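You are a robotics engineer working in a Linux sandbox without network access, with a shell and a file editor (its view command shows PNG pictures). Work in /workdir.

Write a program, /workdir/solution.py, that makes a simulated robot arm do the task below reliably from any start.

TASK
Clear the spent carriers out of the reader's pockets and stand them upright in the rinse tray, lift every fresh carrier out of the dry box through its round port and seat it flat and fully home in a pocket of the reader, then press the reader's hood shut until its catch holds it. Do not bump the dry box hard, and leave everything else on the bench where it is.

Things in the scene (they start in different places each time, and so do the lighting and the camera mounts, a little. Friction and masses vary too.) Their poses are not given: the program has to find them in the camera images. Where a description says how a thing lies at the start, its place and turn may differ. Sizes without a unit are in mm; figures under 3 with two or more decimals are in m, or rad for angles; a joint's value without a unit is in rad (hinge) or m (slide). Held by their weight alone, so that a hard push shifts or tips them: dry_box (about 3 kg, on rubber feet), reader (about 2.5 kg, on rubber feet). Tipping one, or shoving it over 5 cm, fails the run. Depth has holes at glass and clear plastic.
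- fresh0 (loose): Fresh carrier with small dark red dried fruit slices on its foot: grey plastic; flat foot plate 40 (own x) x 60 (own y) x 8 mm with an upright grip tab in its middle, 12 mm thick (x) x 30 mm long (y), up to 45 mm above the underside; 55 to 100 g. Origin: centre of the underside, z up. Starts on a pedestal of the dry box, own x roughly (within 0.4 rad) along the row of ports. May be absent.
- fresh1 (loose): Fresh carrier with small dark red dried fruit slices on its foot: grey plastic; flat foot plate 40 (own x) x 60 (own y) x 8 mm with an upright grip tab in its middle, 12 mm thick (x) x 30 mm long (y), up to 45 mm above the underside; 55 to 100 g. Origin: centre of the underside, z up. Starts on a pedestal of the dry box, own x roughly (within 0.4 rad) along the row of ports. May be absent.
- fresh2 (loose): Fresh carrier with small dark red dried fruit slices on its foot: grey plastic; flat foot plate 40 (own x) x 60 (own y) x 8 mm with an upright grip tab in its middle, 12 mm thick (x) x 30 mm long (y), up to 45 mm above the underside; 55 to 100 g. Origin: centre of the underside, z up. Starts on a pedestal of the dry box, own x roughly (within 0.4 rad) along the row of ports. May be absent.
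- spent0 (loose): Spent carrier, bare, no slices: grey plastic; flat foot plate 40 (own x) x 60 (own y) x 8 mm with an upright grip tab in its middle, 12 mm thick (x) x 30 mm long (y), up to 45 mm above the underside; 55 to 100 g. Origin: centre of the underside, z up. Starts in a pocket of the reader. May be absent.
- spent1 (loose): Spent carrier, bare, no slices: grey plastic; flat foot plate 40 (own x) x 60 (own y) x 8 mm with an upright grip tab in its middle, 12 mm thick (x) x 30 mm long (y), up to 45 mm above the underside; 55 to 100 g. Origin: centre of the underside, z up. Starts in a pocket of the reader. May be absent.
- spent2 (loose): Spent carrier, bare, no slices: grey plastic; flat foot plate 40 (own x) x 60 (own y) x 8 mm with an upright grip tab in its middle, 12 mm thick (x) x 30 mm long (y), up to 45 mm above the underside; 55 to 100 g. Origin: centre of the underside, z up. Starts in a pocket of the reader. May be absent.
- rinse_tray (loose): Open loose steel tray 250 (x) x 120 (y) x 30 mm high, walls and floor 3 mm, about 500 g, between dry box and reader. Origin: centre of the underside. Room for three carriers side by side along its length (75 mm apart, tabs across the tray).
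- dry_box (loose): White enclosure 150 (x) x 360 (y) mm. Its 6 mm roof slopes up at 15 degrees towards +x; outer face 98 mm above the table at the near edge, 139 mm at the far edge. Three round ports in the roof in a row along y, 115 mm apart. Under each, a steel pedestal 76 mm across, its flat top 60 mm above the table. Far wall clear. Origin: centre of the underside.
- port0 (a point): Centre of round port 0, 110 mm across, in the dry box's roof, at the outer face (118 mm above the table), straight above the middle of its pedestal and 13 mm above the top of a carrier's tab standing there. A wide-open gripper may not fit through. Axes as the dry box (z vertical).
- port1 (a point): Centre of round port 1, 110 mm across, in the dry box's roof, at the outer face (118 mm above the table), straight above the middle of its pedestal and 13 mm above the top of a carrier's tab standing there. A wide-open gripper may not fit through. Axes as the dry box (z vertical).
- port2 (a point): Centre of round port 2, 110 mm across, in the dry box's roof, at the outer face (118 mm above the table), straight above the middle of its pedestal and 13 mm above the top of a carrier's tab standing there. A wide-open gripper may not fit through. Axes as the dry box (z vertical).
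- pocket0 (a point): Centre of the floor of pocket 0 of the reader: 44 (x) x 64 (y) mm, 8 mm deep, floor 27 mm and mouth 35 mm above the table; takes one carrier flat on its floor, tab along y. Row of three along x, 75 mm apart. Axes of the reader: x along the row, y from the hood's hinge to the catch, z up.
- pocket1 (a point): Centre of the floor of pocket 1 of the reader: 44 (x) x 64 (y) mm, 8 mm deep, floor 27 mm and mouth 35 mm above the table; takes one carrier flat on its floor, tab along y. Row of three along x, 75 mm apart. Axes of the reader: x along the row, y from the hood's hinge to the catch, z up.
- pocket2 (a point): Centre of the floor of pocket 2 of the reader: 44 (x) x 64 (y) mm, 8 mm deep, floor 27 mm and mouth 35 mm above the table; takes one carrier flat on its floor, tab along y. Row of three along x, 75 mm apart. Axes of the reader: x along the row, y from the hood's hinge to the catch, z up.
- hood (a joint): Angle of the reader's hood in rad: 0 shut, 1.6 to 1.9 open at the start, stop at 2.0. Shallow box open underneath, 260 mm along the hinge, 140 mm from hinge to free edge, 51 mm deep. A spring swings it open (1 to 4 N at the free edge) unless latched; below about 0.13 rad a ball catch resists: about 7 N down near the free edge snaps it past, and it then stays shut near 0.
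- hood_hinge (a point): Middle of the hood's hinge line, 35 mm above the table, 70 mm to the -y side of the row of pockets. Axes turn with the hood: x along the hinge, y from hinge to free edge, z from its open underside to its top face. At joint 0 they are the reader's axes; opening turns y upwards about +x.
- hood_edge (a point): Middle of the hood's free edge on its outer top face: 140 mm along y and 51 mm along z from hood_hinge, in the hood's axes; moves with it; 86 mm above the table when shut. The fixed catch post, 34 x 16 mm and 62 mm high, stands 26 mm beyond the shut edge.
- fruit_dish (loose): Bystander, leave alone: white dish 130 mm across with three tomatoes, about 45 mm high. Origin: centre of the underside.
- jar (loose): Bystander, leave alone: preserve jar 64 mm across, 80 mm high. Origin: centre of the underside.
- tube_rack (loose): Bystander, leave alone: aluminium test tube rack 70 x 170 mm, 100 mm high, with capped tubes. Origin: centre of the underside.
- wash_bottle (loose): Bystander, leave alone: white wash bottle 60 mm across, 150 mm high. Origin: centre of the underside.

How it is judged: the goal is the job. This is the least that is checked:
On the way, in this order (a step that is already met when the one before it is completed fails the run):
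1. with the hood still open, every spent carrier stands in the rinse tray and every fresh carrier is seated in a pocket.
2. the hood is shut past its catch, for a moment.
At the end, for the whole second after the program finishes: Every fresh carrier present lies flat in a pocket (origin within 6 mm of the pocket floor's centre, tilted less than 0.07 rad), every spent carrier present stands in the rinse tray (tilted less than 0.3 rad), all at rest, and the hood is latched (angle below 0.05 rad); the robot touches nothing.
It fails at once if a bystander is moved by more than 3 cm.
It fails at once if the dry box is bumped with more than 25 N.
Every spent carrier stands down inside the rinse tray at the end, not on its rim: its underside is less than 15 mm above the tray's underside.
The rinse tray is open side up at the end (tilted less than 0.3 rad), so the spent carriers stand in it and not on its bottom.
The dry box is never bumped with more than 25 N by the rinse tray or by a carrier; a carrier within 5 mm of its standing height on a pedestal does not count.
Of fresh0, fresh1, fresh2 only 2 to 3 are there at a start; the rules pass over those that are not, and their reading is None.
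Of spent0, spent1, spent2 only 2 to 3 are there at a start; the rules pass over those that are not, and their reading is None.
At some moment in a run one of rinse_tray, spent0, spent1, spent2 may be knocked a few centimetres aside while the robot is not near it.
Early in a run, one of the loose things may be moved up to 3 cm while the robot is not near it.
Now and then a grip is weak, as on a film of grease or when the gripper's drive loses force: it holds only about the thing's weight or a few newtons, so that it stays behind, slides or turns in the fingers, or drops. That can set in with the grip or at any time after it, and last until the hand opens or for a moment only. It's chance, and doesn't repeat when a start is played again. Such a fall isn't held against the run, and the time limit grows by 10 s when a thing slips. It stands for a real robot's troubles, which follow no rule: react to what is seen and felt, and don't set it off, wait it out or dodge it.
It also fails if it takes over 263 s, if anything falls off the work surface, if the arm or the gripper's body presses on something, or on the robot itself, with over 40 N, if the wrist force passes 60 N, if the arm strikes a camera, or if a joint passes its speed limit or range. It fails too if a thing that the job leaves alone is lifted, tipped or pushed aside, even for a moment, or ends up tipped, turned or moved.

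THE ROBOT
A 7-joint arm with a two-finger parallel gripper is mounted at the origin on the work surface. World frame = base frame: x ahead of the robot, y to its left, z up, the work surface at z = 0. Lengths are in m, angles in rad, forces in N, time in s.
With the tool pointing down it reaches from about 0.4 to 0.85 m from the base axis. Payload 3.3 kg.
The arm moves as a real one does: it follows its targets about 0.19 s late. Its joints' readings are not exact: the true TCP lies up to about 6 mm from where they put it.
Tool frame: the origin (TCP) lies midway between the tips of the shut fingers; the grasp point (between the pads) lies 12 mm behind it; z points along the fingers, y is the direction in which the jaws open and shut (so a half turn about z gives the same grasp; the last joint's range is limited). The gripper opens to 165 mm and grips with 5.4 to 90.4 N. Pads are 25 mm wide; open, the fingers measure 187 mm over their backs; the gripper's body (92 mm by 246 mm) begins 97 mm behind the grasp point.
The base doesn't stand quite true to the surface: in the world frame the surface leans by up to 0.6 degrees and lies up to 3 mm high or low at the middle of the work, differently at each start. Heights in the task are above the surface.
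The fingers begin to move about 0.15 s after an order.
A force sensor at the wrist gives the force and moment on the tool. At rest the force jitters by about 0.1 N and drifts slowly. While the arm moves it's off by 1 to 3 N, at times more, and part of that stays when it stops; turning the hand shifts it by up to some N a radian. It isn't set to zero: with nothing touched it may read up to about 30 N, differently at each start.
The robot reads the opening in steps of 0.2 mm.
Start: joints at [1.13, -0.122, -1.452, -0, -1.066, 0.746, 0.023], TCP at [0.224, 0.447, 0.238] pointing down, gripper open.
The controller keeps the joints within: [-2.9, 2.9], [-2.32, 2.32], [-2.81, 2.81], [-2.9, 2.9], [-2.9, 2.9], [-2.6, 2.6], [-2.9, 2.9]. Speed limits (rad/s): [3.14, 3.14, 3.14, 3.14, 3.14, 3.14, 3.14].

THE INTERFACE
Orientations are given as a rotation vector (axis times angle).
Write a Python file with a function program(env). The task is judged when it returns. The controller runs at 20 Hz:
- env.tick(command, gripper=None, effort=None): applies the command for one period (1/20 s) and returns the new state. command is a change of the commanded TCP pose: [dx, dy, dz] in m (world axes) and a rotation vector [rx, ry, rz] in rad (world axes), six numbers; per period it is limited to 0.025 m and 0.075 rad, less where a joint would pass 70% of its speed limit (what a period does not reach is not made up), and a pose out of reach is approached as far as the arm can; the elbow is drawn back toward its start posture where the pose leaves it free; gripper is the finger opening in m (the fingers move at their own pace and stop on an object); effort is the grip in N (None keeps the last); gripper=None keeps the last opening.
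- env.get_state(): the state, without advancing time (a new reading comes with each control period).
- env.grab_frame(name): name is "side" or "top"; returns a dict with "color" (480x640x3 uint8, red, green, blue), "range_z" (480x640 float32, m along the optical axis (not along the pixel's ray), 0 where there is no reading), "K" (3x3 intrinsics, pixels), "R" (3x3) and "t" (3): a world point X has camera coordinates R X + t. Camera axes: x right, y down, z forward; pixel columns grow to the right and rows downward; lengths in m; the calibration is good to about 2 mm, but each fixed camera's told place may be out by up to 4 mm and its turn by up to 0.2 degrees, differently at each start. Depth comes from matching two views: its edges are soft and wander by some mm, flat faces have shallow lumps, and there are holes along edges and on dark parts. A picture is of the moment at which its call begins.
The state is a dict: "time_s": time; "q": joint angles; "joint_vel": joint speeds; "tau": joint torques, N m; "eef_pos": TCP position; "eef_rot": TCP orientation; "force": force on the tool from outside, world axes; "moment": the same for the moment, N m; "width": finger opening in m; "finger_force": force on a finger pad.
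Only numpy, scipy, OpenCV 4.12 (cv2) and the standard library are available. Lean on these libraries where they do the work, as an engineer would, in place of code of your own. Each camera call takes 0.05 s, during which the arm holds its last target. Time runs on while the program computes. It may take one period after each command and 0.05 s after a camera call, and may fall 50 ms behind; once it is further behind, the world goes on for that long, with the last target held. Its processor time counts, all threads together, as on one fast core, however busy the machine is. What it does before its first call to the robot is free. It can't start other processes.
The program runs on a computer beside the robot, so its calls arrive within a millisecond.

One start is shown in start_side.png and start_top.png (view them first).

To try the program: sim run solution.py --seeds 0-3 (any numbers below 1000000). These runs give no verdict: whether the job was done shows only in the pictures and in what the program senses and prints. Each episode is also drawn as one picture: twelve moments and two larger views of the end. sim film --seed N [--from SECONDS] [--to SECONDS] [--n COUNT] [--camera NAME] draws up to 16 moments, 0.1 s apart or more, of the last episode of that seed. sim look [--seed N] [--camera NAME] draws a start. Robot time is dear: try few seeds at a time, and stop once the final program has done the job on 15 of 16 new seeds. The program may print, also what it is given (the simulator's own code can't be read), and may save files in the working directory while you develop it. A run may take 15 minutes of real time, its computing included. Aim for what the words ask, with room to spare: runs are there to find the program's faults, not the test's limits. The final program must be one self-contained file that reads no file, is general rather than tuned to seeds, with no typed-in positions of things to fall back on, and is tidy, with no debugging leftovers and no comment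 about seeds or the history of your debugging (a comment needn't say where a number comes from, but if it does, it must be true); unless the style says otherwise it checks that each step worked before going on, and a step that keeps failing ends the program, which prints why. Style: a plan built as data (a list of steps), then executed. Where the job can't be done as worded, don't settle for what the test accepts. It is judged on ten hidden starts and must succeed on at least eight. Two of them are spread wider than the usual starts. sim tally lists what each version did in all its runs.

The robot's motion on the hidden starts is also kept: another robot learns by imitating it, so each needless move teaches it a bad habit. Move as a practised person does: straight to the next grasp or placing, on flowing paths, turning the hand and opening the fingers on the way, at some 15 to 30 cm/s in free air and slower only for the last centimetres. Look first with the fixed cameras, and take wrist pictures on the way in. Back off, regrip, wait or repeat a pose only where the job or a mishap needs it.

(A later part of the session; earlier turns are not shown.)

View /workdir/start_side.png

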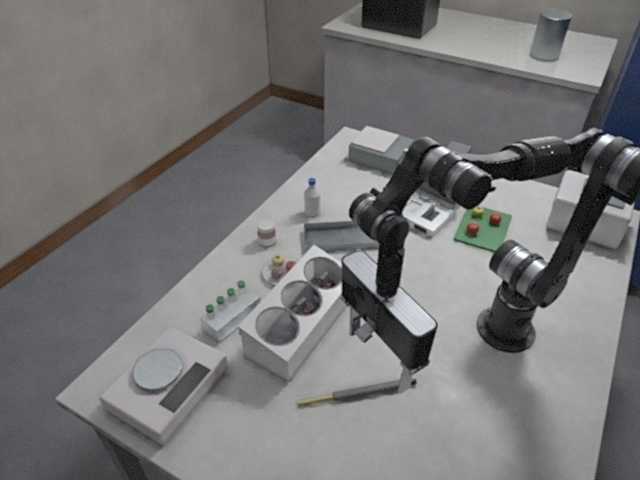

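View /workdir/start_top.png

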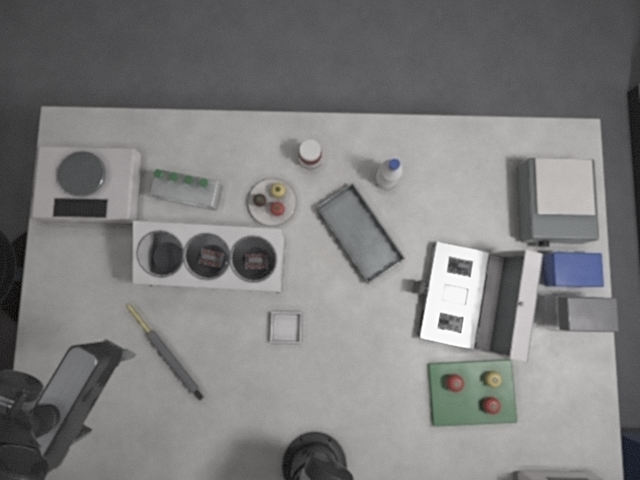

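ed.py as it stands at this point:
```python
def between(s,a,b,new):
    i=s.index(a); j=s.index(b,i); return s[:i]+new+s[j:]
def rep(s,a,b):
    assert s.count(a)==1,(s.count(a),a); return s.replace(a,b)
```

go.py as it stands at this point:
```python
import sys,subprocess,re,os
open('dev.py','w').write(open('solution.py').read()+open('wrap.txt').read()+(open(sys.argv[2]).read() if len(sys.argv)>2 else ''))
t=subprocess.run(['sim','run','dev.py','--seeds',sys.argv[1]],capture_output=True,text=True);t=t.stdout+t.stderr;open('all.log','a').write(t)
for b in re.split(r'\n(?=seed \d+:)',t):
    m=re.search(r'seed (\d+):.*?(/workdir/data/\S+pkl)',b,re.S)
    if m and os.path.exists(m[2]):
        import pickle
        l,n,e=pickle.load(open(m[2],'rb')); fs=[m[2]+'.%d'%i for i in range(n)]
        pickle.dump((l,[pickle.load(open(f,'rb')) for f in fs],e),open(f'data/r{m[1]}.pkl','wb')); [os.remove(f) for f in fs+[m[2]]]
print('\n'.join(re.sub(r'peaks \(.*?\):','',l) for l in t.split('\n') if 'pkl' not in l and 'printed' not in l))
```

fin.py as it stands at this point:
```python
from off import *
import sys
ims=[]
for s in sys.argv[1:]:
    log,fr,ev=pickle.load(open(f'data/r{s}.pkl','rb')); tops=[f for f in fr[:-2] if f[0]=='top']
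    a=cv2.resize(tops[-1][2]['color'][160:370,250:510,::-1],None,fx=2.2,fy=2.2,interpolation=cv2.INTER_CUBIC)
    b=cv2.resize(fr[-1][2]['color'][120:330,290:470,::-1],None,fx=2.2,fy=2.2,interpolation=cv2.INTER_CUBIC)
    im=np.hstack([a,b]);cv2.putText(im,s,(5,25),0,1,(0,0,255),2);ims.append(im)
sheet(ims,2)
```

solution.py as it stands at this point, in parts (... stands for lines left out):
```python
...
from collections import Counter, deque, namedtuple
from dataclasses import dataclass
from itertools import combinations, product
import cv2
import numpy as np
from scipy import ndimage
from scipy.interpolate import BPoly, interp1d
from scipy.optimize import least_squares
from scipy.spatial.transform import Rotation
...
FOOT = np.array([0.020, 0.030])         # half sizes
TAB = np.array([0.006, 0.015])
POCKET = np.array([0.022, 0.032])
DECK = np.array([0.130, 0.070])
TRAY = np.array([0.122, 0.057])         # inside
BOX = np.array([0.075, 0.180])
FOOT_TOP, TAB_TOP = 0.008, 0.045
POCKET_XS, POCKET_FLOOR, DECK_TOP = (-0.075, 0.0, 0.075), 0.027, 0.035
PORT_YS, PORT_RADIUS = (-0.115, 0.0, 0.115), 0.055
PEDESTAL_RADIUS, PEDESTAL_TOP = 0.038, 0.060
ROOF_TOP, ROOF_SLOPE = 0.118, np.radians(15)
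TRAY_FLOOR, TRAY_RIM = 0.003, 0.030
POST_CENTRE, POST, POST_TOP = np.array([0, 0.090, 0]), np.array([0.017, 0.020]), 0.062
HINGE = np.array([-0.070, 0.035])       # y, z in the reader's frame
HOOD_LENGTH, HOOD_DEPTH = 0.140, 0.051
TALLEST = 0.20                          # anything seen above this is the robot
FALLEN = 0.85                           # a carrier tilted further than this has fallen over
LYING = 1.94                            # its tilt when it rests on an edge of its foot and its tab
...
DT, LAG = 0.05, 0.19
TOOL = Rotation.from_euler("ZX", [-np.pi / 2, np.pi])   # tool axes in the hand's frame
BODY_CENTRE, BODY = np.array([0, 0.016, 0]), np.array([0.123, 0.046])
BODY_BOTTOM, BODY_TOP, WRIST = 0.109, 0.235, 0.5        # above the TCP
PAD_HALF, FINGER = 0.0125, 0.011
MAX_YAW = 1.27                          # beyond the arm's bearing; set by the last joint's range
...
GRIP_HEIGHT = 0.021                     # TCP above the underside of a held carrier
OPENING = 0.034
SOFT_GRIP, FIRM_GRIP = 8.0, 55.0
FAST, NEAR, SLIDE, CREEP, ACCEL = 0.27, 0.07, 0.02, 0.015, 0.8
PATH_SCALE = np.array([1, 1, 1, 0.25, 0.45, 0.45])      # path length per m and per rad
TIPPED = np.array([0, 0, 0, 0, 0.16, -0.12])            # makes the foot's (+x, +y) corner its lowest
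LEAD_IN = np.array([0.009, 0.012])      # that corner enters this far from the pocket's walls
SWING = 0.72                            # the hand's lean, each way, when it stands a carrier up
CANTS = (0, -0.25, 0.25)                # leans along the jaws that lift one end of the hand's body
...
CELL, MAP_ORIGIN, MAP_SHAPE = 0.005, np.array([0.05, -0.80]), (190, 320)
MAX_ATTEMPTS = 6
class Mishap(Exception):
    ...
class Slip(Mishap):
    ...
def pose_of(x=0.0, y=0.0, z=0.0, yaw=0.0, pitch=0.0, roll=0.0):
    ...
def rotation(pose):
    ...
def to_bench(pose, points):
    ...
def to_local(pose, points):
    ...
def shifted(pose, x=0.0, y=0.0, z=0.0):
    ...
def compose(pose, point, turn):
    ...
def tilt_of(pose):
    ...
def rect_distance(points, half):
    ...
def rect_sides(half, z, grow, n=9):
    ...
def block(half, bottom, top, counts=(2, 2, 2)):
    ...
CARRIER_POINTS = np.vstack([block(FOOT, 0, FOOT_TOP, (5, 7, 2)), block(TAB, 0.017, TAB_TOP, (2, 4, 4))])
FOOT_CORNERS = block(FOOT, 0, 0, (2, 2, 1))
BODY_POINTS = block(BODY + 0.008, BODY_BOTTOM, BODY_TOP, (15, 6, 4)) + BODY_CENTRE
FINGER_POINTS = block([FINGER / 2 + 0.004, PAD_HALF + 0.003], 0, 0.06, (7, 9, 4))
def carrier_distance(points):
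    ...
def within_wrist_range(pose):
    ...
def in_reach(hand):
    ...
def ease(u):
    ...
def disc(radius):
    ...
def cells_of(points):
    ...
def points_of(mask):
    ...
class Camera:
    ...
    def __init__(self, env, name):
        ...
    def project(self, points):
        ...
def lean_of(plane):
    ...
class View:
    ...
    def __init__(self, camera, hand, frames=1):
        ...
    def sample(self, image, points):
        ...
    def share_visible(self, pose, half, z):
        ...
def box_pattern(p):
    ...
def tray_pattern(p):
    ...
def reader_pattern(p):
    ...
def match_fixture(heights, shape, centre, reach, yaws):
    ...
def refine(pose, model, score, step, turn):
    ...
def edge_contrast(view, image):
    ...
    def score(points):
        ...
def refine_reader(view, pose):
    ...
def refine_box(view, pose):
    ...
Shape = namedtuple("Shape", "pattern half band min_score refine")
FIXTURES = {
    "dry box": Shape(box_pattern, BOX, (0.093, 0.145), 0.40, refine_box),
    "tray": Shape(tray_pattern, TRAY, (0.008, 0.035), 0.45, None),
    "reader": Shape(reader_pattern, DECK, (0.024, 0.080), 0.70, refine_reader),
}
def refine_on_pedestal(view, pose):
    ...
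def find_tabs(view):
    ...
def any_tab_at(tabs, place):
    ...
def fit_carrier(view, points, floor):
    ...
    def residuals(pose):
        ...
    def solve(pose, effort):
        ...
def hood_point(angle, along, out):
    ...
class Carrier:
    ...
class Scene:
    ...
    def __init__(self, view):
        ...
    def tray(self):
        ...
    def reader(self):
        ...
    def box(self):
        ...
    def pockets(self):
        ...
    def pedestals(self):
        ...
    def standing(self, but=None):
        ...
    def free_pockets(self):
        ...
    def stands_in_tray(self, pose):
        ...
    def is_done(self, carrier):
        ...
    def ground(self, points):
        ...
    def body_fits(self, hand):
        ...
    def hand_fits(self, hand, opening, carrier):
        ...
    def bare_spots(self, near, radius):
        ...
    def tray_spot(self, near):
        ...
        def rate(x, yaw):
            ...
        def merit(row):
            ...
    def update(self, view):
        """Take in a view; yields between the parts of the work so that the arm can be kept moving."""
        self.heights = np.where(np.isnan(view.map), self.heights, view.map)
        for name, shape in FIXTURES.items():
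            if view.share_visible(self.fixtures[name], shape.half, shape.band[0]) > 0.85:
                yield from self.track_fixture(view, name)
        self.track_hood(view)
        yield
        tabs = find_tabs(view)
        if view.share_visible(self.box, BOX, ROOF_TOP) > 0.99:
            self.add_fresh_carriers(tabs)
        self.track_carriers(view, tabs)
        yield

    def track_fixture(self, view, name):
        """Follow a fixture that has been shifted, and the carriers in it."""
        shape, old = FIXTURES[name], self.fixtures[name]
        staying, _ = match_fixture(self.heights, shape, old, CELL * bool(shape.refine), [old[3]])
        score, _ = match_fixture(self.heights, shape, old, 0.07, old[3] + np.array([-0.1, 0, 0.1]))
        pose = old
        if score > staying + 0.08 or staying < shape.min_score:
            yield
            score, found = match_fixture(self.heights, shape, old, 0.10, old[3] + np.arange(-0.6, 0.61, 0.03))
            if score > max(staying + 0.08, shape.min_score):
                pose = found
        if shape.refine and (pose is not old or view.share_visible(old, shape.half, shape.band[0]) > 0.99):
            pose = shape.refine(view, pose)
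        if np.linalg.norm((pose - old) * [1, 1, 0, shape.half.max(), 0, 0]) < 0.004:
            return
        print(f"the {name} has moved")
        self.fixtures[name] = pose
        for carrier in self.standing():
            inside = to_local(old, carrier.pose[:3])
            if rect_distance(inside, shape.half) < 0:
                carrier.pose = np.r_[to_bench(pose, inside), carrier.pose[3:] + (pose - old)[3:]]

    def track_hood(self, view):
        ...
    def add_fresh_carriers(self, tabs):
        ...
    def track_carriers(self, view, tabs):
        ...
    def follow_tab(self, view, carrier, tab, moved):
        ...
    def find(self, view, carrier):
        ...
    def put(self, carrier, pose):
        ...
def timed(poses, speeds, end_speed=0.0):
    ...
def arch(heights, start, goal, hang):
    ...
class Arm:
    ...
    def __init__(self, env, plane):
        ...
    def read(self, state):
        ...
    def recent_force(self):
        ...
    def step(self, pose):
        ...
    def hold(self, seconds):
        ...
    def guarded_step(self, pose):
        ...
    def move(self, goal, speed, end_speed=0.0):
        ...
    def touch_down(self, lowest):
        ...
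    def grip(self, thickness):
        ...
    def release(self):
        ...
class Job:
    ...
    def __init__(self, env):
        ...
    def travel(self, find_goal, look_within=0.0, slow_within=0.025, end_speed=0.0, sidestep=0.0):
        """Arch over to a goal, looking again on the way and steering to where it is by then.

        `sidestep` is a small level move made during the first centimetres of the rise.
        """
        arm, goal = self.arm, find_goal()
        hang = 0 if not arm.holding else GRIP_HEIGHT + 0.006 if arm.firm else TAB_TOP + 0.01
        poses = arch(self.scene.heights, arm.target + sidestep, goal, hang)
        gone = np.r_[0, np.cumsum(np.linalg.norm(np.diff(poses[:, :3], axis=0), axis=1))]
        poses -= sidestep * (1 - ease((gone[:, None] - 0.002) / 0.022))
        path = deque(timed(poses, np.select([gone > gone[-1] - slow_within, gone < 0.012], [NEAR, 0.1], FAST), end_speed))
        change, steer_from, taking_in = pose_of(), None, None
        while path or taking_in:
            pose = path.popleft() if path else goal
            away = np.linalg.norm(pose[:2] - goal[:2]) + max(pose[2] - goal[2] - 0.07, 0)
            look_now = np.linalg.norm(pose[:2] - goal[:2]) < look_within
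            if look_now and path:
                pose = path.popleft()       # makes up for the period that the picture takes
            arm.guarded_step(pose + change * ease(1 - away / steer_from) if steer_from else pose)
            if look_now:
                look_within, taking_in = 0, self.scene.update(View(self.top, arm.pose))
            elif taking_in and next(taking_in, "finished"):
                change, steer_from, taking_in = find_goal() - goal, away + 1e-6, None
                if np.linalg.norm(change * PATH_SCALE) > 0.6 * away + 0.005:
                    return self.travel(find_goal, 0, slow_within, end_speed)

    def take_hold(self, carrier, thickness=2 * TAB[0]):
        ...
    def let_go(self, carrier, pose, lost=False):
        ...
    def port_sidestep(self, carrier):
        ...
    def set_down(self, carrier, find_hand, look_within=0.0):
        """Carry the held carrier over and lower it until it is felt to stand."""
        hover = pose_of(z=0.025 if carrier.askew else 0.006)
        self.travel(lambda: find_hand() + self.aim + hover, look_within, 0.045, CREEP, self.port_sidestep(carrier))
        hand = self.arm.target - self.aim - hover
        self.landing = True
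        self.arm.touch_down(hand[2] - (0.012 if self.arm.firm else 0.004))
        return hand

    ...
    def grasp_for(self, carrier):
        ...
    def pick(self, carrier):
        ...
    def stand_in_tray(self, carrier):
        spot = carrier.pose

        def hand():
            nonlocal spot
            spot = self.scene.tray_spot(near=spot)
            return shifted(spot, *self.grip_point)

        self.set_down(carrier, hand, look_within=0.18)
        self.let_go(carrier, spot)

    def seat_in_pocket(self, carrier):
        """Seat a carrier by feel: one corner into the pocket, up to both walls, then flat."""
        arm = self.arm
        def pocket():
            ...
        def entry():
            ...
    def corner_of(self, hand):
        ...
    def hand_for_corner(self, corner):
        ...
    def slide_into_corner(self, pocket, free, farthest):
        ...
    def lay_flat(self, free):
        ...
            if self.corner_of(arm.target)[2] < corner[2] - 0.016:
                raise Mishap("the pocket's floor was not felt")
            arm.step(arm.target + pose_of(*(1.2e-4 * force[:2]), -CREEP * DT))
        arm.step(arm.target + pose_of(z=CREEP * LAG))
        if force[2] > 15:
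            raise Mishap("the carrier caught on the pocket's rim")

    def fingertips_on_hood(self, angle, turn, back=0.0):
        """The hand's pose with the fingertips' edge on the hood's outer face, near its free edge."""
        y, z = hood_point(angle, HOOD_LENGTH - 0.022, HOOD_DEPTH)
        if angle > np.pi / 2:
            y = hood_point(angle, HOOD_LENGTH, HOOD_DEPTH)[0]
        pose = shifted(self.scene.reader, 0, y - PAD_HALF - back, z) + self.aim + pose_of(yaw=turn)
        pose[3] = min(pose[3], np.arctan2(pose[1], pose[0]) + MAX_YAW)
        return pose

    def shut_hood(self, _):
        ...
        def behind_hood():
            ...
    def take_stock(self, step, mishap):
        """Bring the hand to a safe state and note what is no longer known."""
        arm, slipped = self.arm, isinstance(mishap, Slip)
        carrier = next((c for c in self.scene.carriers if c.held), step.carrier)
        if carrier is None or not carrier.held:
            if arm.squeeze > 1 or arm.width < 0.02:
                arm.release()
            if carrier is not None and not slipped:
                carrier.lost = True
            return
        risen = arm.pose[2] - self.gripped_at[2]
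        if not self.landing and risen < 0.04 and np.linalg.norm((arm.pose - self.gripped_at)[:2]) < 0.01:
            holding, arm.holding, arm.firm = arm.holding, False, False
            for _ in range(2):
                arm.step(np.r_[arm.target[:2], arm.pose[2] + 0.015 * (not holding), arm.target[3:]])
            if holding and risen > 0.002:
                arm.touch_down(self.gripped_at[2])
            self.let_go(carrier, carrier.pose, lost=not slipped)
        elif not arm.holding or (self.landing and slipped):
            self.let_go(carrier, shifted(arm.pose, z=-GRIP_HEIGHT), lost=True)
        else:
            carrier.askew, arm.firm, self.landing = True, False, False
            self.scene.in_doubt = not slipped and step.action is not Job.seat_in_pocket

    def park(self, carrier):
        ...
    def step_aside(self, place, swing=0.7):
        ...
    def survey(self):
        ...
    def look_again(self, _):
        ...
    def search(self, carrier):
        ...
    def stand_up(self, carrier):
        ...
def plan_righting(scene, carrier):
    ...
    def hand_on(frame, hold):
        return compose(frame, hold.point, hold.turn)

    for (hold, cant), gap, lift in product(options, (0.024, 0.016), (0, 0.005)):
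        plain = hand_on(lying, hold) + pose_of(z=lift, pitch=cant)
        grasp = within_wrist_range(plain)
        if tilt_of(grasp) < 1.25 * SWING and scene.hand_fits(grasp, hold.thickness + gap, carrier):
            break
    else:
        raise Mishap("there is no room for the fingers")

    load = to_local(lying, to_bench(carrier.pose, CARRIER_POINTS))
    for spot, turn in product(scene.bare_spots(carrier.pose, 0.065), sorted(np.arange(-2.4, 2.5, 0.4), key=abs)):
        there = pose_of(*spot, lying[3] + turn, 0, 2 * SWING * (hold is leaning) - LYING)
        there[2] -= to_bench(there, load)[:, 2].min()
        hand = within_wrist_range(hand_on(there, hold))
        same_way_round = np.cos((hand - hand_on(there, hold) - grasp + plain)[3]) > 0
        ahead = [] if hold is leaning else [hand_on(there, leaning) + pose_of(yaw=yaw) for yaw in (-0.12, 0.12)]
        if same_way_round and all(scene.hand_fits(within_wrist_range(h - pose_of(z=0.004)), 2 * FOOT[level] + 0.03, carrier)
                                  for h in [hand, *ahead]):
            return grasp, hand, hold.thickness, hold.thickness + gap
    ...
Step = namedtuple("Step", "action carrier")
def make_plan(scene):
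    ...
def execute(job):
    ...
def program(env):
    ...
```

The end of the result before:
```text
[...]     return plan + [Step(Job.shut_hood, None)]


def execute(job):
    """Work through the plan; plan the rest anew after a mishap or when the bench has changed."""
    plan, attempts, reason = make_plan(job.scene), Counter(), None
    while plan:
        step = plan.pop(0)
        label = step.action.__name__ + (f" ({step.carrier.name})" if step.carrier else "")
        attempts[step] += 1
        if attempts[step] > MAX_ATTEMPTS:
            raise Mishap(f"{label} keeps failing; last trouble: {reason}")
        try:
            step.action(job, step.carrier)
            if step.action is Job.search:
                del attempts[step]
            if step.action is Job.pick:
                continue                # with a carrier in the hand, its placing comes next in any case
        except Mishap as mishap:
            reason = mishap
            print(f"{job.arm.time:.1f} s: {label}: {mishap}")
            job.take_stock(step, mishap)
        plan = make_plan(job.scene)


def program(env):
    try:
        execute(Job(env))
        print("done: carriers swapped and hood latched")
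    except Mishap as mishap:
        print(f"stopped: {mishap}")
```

```bash
cd /workdir; python3 - <<'E'
from ed import *
s=open('solution.py').read()
s=rep(s,'''                yield from self.track_fixture(view, name)
        self.track_hood(view)
        yield
''','''                yield from self.track_fixture(view, name)
                yield
        self.track_hood(view)
''')
s=rep(s,"0, 0]) < 0.004:","0, 0]) < 0.0045:")
s=rep(s,"look_within=0.18","look_within=0.22")
s=rep(s,"        path = deque(timed(poses, np.select([gone > gone[-1] - slow_within, gone < 0.012], [NEAR, 0.1], FAST), end_speed))","        speeds = np.select([gone > gone[-1] - slow_within, gone < 0.012], [NEAR, 0.1], FAST)\n        path = deque(timed(poses, speeds, end_speed))")
s=rep(s,"else 0.004))\n        return hand\n","else 0.004))\n")
s=between(s,"        if not self.landing and risen < 0.04","        elif not arm.holding or",'''        if not self.landing and risen < 0.05 and np.linalg.norm((arm.pose - self.gripped_at)[:2]) < 0.01:
            # Hardly off its place: stop rising, put it back and let go.
            holding, arm.holding, arm.firm = arm.holding, False, False
            stop = np.r_[arm.pose[:3], self.gripped_at[3:]] + pose_of(z=0 if holding else 0.015)
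            while not np.allclose(arm.target, stop):
                arm.step(stop)
            if holding and risen > 0.002:
                arm.hold(LAG)
                arm.touch_down(self.gripped_at[2])
            self.let_go(carrier, carrier.pose, lost=not slipped or (holding and risen > 0.015))
''')
s=between(s,"        if same_way_round and all(","            return grasp, hand",'''        lowered = [within_wrist_range(h - pose_of(z=0.004)) for h in [hand, *ahead]]
        if same_way_round and all(scene.hand_fits(h, 2 * FOOT[level] + 0.03, carrier) for h in lowered):
''')
s=rep(s,"    def fingertips_on_hood(self, angle, turn, back=0.0):\n        \"\"\"The hand's pose with the fingertips' edge on the hood's outer face, near its free edge.\"\"\"","    def fingertips_on_hood(self, angle, turn, back=0.0):\n        \"\"\"The hand's pose with the fingertips on (or `back` from) the hood's outer face, near its free edge.\"\"\"")
open('solution.py','w').write(s)
E
cat > odd.txt <<'E'

MAX_YAW=0.35
_G={'todo':{False,True},'on':False}
_t=_Env.tick
def _tick(E,c,gripper=None,effort=None):
    j=E.job; held=[k for k in j.scene.carriers if k.held] if j else []
    if held and held[0].fresh in _G['todo']: _G['todo'].remove(held[0].fresh); _G['on']=True
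    if _G['on'] and j.arm.pose[2]-j.gripped_at[2]>.026: _G['on']=False; st=dict(_t(E,c,0.,effort)); st['width']=.003; return st
    if not _G['on']: return _t(E,c,gripper,effort)
    st=dict(_t(E,c,.016,effort)); st.update(width=.0117,finger_force=55.); return st
_Env.tick=_tick
E
python3 go.py 110-113 odd.txt; python3 fin.py 110 111 112 113; sed -n '1,/^class Job/p' solution.py | sed -n '1,75p;395,480p'
```

View /workdir/m0.png

```text
seed 110: ran (78.14 s, 0.49 s of it while the program computed)
   {'wrist_N': 33.88, 'joint_speed': 0.29}
    6.3 s: stand_in_tray (spent carrier from pocket 0): the carrier slipped out of the fingers
    10.9 s: stand_in_tray (spent carrier from pocket 0): the grip went weak
    28.6 s: stand_in_tray (spent carrier from pocket 2): the grip went weak
    29.6 s: pick (spent carrier from pocket 2): the hand met something on its way
      29.6 search
    44.3 s: seat_in_pocket (fresh carrier from port 1): the carrier slipped out of the fingers
      46.0-54.9 seat aim [6. 0. 0.] seat [8.1 3.7 0. ]
      61.1-70.2 seat aim [6. 0. 0.] seat [8.7 5.3 0. ]
    done: carriers swapped and hood latched
seed 111: ran (65.93 s, 0.28 s of it while the program computed)
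   {'wrist_N': 17.13, 'joint_speed': 0.27}
    6.5 s: stand_in_tray (spent carrier from pocket 0): the carrier slipped out of the fingers
    the tray has moved
    21.9 s: seat_in_pocket (fresh carrier from port 0): the carrier slipped out of the fingers
      23.6-31.1 seat aim [2.4 0.  0. ] seat [1.6 7.1 0. ]
      36.1-44.1 seat aim [2.4 0.  0. ] seat [ 2.4 10.2  0. ]
      49.6-58.0 seat aim [2.4 0.  0. ] seat [1.9 8.6 0. ]
    done: carriers swapped and hood latched
seed 112: ran (104.6 s, 0.75 s of it while the program computed)
   {'wrist_N': 18.06, 'joint_speed': 0.3}
    6.3 s: stand_in_tray (spent carrier from pocket 1): the carrier slipped out of the fingers
    8.1 s: stand_in_tray (spent carrier from pocket 1): the grip went weak
    9.4 s: stand_in_tray (spent carrier from pocket 1): the grip went weak
    29.2 s: seat_in_pocket (fresh carrier from port 0): the carrier slipped out of the fingers
    38.1 s: seat_in_pocket (fresh carrier from port 0): the carrier caught on the pocket's rim
      38.1 park
      42.4 search
      48.1-53.2 seat aim [0.9 0.  0. ] seat [ 0.6 -1.4  0. ]
      58.5-66.7 seat aim [0.9 0.  0. ] seat [-0.4 -2.8  0. ]
    80.1 s: seat_in_pocket (fresh carrier from port 2): the carrier caught on the pocket's rim
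      80.1 park
      84.9 search
    the tray has moved
      90.7-96.5 seat aim [0.9 0.  0. ] seat [ 0.3 -1.7  0. ]
    done: carriers swapped and hood latched
seed 113: ran (47.97 s, 0.22 s of it while the program computed)
   {'wrist_N': 11.05, 'joint_speed': 0.35}
    5.4 s: stand_in_tray (spent carrier from pocket 0): the carrier slipped out of the fingers
    the tray has moved
    22.0 s: seat_in_pocket (fresh carrier from port 0): the carrier slipped out of the fingers
      23.7-30.1 seat aim [-0.4  0.   0. ] seat [0.2 2.8 0. ]
      33.7-40.2 seat aim [-0.4  0.   0. ] seat [ 0.7 -2.8  0. ]
    done: carriers swapped and hood latched
seed 110 drawn, picture: /workdir/pics/film_75_110.png
seed 111 drawn, picture: /workdir/pics/film_75_111.png
seed 112 drawn, picture: /workdir/pics/film_75_112.png
seed 113 drawn, picture: /workdir/pics/film_75_113.png
4 run

"""Swap the reader's spent carriers for fresh ones from the dry box, then latch the hood.

Everything is worked out in the bench frame: the world frame laid onto the measured table top.
A pose is [x, y, z, yaw, pitch, roll]. The hand's pose has its origin at the TCP, x along the
jaws' travel and z up the fingers, so a hand and the carrier it holds share their angles.
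"""
from collections import Counter, deque, namedtuple
from dataclasses import dataclass
from itertools import combinations, product

import cv2
import numpy as np
from scipy import ndimage
from scipy.interpolate import BPoly, interp1d
from scipy.optimize import least_squares
from scipy.spatial.transform import Rotation

cv2.setNumThreads(1)

# Things
FOOT = np.array([0.020, 0.030])         # half sizes
TAB = np.array([0.006, 0.015])
POCKET = np.array([0.022, 0.032])
DECK = np.array([0.130, 0.070])
TRAY = np.array([0.122, 0.057])         # inside
BOX = np.array([0.075, 0.180])
FOOT_TOP, TAB_TOP = 0.008, 0.045
POCKET_XS, POCKET_FLOOR, DECK_TOP = (-0.075, 0.0, 0.075), 0.027, 0.035
PORT_YS, PORT_RADIUS = (-0.115, 0.0, 0.115), 0.055
PEDESTAL_RADIUS, PEDESTAL_TOP = 0.038, 0.060
ROOF_TOP, ROOF_SLOPE = 0.118, np.radians(15)
TRAY_FLOOR, TRAY_RIM = 0.003, 0.030
POST_CENTRE, POST, POST_TOP = np.array([0, 0.090, 0]), np.array([0.017, 0.020]), 0.062
HINGE = np.array([-0.070, 0.035])       # y, z in the reader's frame
HOOD_LENGTH, HOOD_DEPTH = 0.140, 0.051
TALLEST = 0.20                          # anything seen above this is the robot
FALLEN = 0.85                           # a carrier tilted further than this has fallen over
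LYING = 1.94                            # its tilt when it rests on an edge of its foot and its tab

# Robot
DT, LAG = 0.05, 0.19
TOOL = Rotation.from_euler("ZX", [-np.pi / 2, np.pi])   # tool axes in the hand's frame
BODY_CENTRE, BODY = np.array([0, 0.016, 0]), np.array([0.123, 0.046])
BODY_BOTTOM, BODY_TOP, WRIST = 0.109, 0.235, 0.5        # above the TCP
PAD_HALF, FINGER = 0.0125, 0.011
MAX_YAW = 1.27                          # beyond the arm's bearing; set by the last joint's range

# Handling
GRIP_HEIGHT = 0.021                     # TCP above the underside of a held carrier
OPENING = 0.034
SOFT_GRIP, FIRM_GRIP = 8.0, 55.0
FAST, NEAR, SLIDE, CREEP, ACCEL = 0.27, 0.07, 0.02, 0.015, 0.8
PATH_SCALE = np.array([1, 1, 1, 0.25, 0.45, 0.45])      # path length per m and per rad
TIPPED = np.array([0, 0, 0, 0, 0.16, -0.12])            # makes the foot's (+x, +y) corner its lowest
LEAD_IN = np.array([0.009, 0.012])      # that corner enters this far from the pocket's walls
SWING = 0.72                            # the hand's lean, each way, when it stands a carrier up
CANTS = (0, -0.25, 0.25)                # leans along the jaws that lift one end of the hand's body

# Height map
CELL, MAP_ORIGIN, MAP_SHAPE = 0.005, np.array([0.05, -0.80]), (190, 320)

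MAX_ATTEMPTS = 6


class Mishap(Exception):
    """A step did not have the effect it should have."""


class Slip(Mishap):
    """The grip on a carrier has gone weak."""


# ---------------------------------------------------------------- geometry

def pose_of(x=0.0, y=0.0, z=0.0, yaw=0.0, pitch=0.0, roll=0.0):
        self.hood_angle = None
        self.track_hood(view)
        if self.hood_angle is None:
            raise Mishap("the hood does not stand open")
        self.latched = False
        self.in_doubt = False                   # the hand has met something that was not seen

        self.clutter = self.heights * (cv2.blur(self.heights, (3, 3)) > 0.0055)     # all that is to be left alone
        for name, shape in FIXTURES.items():
            outline = np.c_[cells_of(to_bench(self.fixtures[name], block(shape.half + 0.02, 0, 0)))[::-1]]
            cv2.fillConvexPoly(self.clutter, cv2.convexHull(outline.astype(np.int32)), 0)

        tabs = find_tabs(view)
        self.carriers = [Carrier(f"spent carrier from pocket {i}", False, pocket, seated=True)
                         for i, pocket in enumerate(self.pockets()) if any_tab_at(tabs, pocket)]
        self.unclaimed_ports = set(range(len(PORT_YS)))     # a carrier hidden so far may yet show up in these
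        self.add_fresh_carriers(tabs)
        self.track_carriers(view, tabs)

    @property
    def tray(self):
        return self.fixtures["tray"]

    @property
    def reader(self):
        return self.fixtures["reader"]

    @property
    def box(self):
        return self.fixtures["dry box"]

    def pockets(self):
        return [shifted(self.reader, x, 0, POCKET_FLOOR) for x in POCKET_XS]

    def pedestals(self):
        return [shifted(self.box, 0, y, PEDESTAL_TOP) for y in PORT_YS]

    def standing(self, but=None):
        return [c for c in self.carriers if not (c.held or c.lost or c is but)]

    def free_pockets(self):
        taken = np.reshape([to_bench(c.pose, CARRIER_POINTS) for c in self.standing()], (-1, 3))
        return [p for p in self.pockets() if np.all(rect_distance(to_local(p, taken), POCKET) > 0.015)]

    def stands_in_tray(self, pose):
        corners = to_local(self.tray, to_bench(pose, FOOT_CORNERS))
        return rect_distance(corners, TRAY).max() < 0.012 and abs(pose[2] - TRAY_FLOOR) < 0.008 and tilt_of(pose) < 0.2

    def is_done(self, carrier):
        if carrier.held or carrier.lost:
            return False
        return carrier.seated if carrier.fresh else self.stands_in_tray(carrier.pose)

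    # Room to move

    def ground(self, points):
        """Height, without the carriers, of whatever is under each point."""
        p = to_local(self.tray, points)
        d = rect_distance(p, TRAY)
        height = np.select([d < -0.001, d < 0.005], [TRAY_FLOOR, TRAY_RIM], self.clutter[cells_of(points)])
        p = to_local(self.reader, points)
        pocket = np.min([rect_distance(p - [x, 0, 0], POCKET) for x in POCKET_XS], axis=0) < 0
        hood = ((np.abs(p[..., 0]) < DECK[0]) & (p[..., 1] < HINGE[0])
                & (p[..., 1] > hood_point(self.hood_angle, HOOD_LENGTH, HOOD_DEPTH)[0]))
        height = np.select([pocket, rect_distance(p, DECK) < 0, rect_distance(p - POST_CENTRE, POST) < 0, hood],
                           [POCKET_FLOOR, DECK_TOP, POST_TOP, HINGE[1] + HOOD_LENGTH], height)
        p = to_local(self.box, points)
        r = np.min([np.hypot(p[..., 0] / np.cos(ROOF_SLOPE), p[..., 1] - y) for y in PORT_YS], axis=0)
        return np.select([r < PEDESTAL_RADIUS, r < PORT_RADIUS, rect_distance(p, BOX) < 0],
                         [PEDESTAL_TOP, 0.01, ROOF_TOP + p[..., 0] * np.tan(ROOF_SLOPE)], height)

    def body_fits(self, hand):
        body = to_bench(hand, BODY_POINTS)
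        return in_reach(hand) and np.all(body[:, 2] > self.heights[cells_of(body)] + 0.006)

    def hand_fits(self, hand, opening, carrier):
        """Whether the hand, in this pose, is in reach and clear of everything but the carrier."""
        aside = [(opening + FINGER) / 2, 0, 0]
        fingers = to_bench(hand, np.vstack([FINGER_POINTS + aside, FINGER_POINTS - aside]))
        return (self.body_fits(hand) and np.all(fingers[:, 2] > self.ground(fingers) - 0.002)
                and all(carrier_distance(to_local(c.pose, fingers)).min() > 0 for c in self.standing(but=carrier)))

    def bare_spots(self, near, radius):
        """Points on the table with nothing within `radius`, the nearest first."""
        busy = (self.clutter > 0) | (self.heights > 0.012)
        room = ndimage.distance_transform_edt(~busy) * CELL
```

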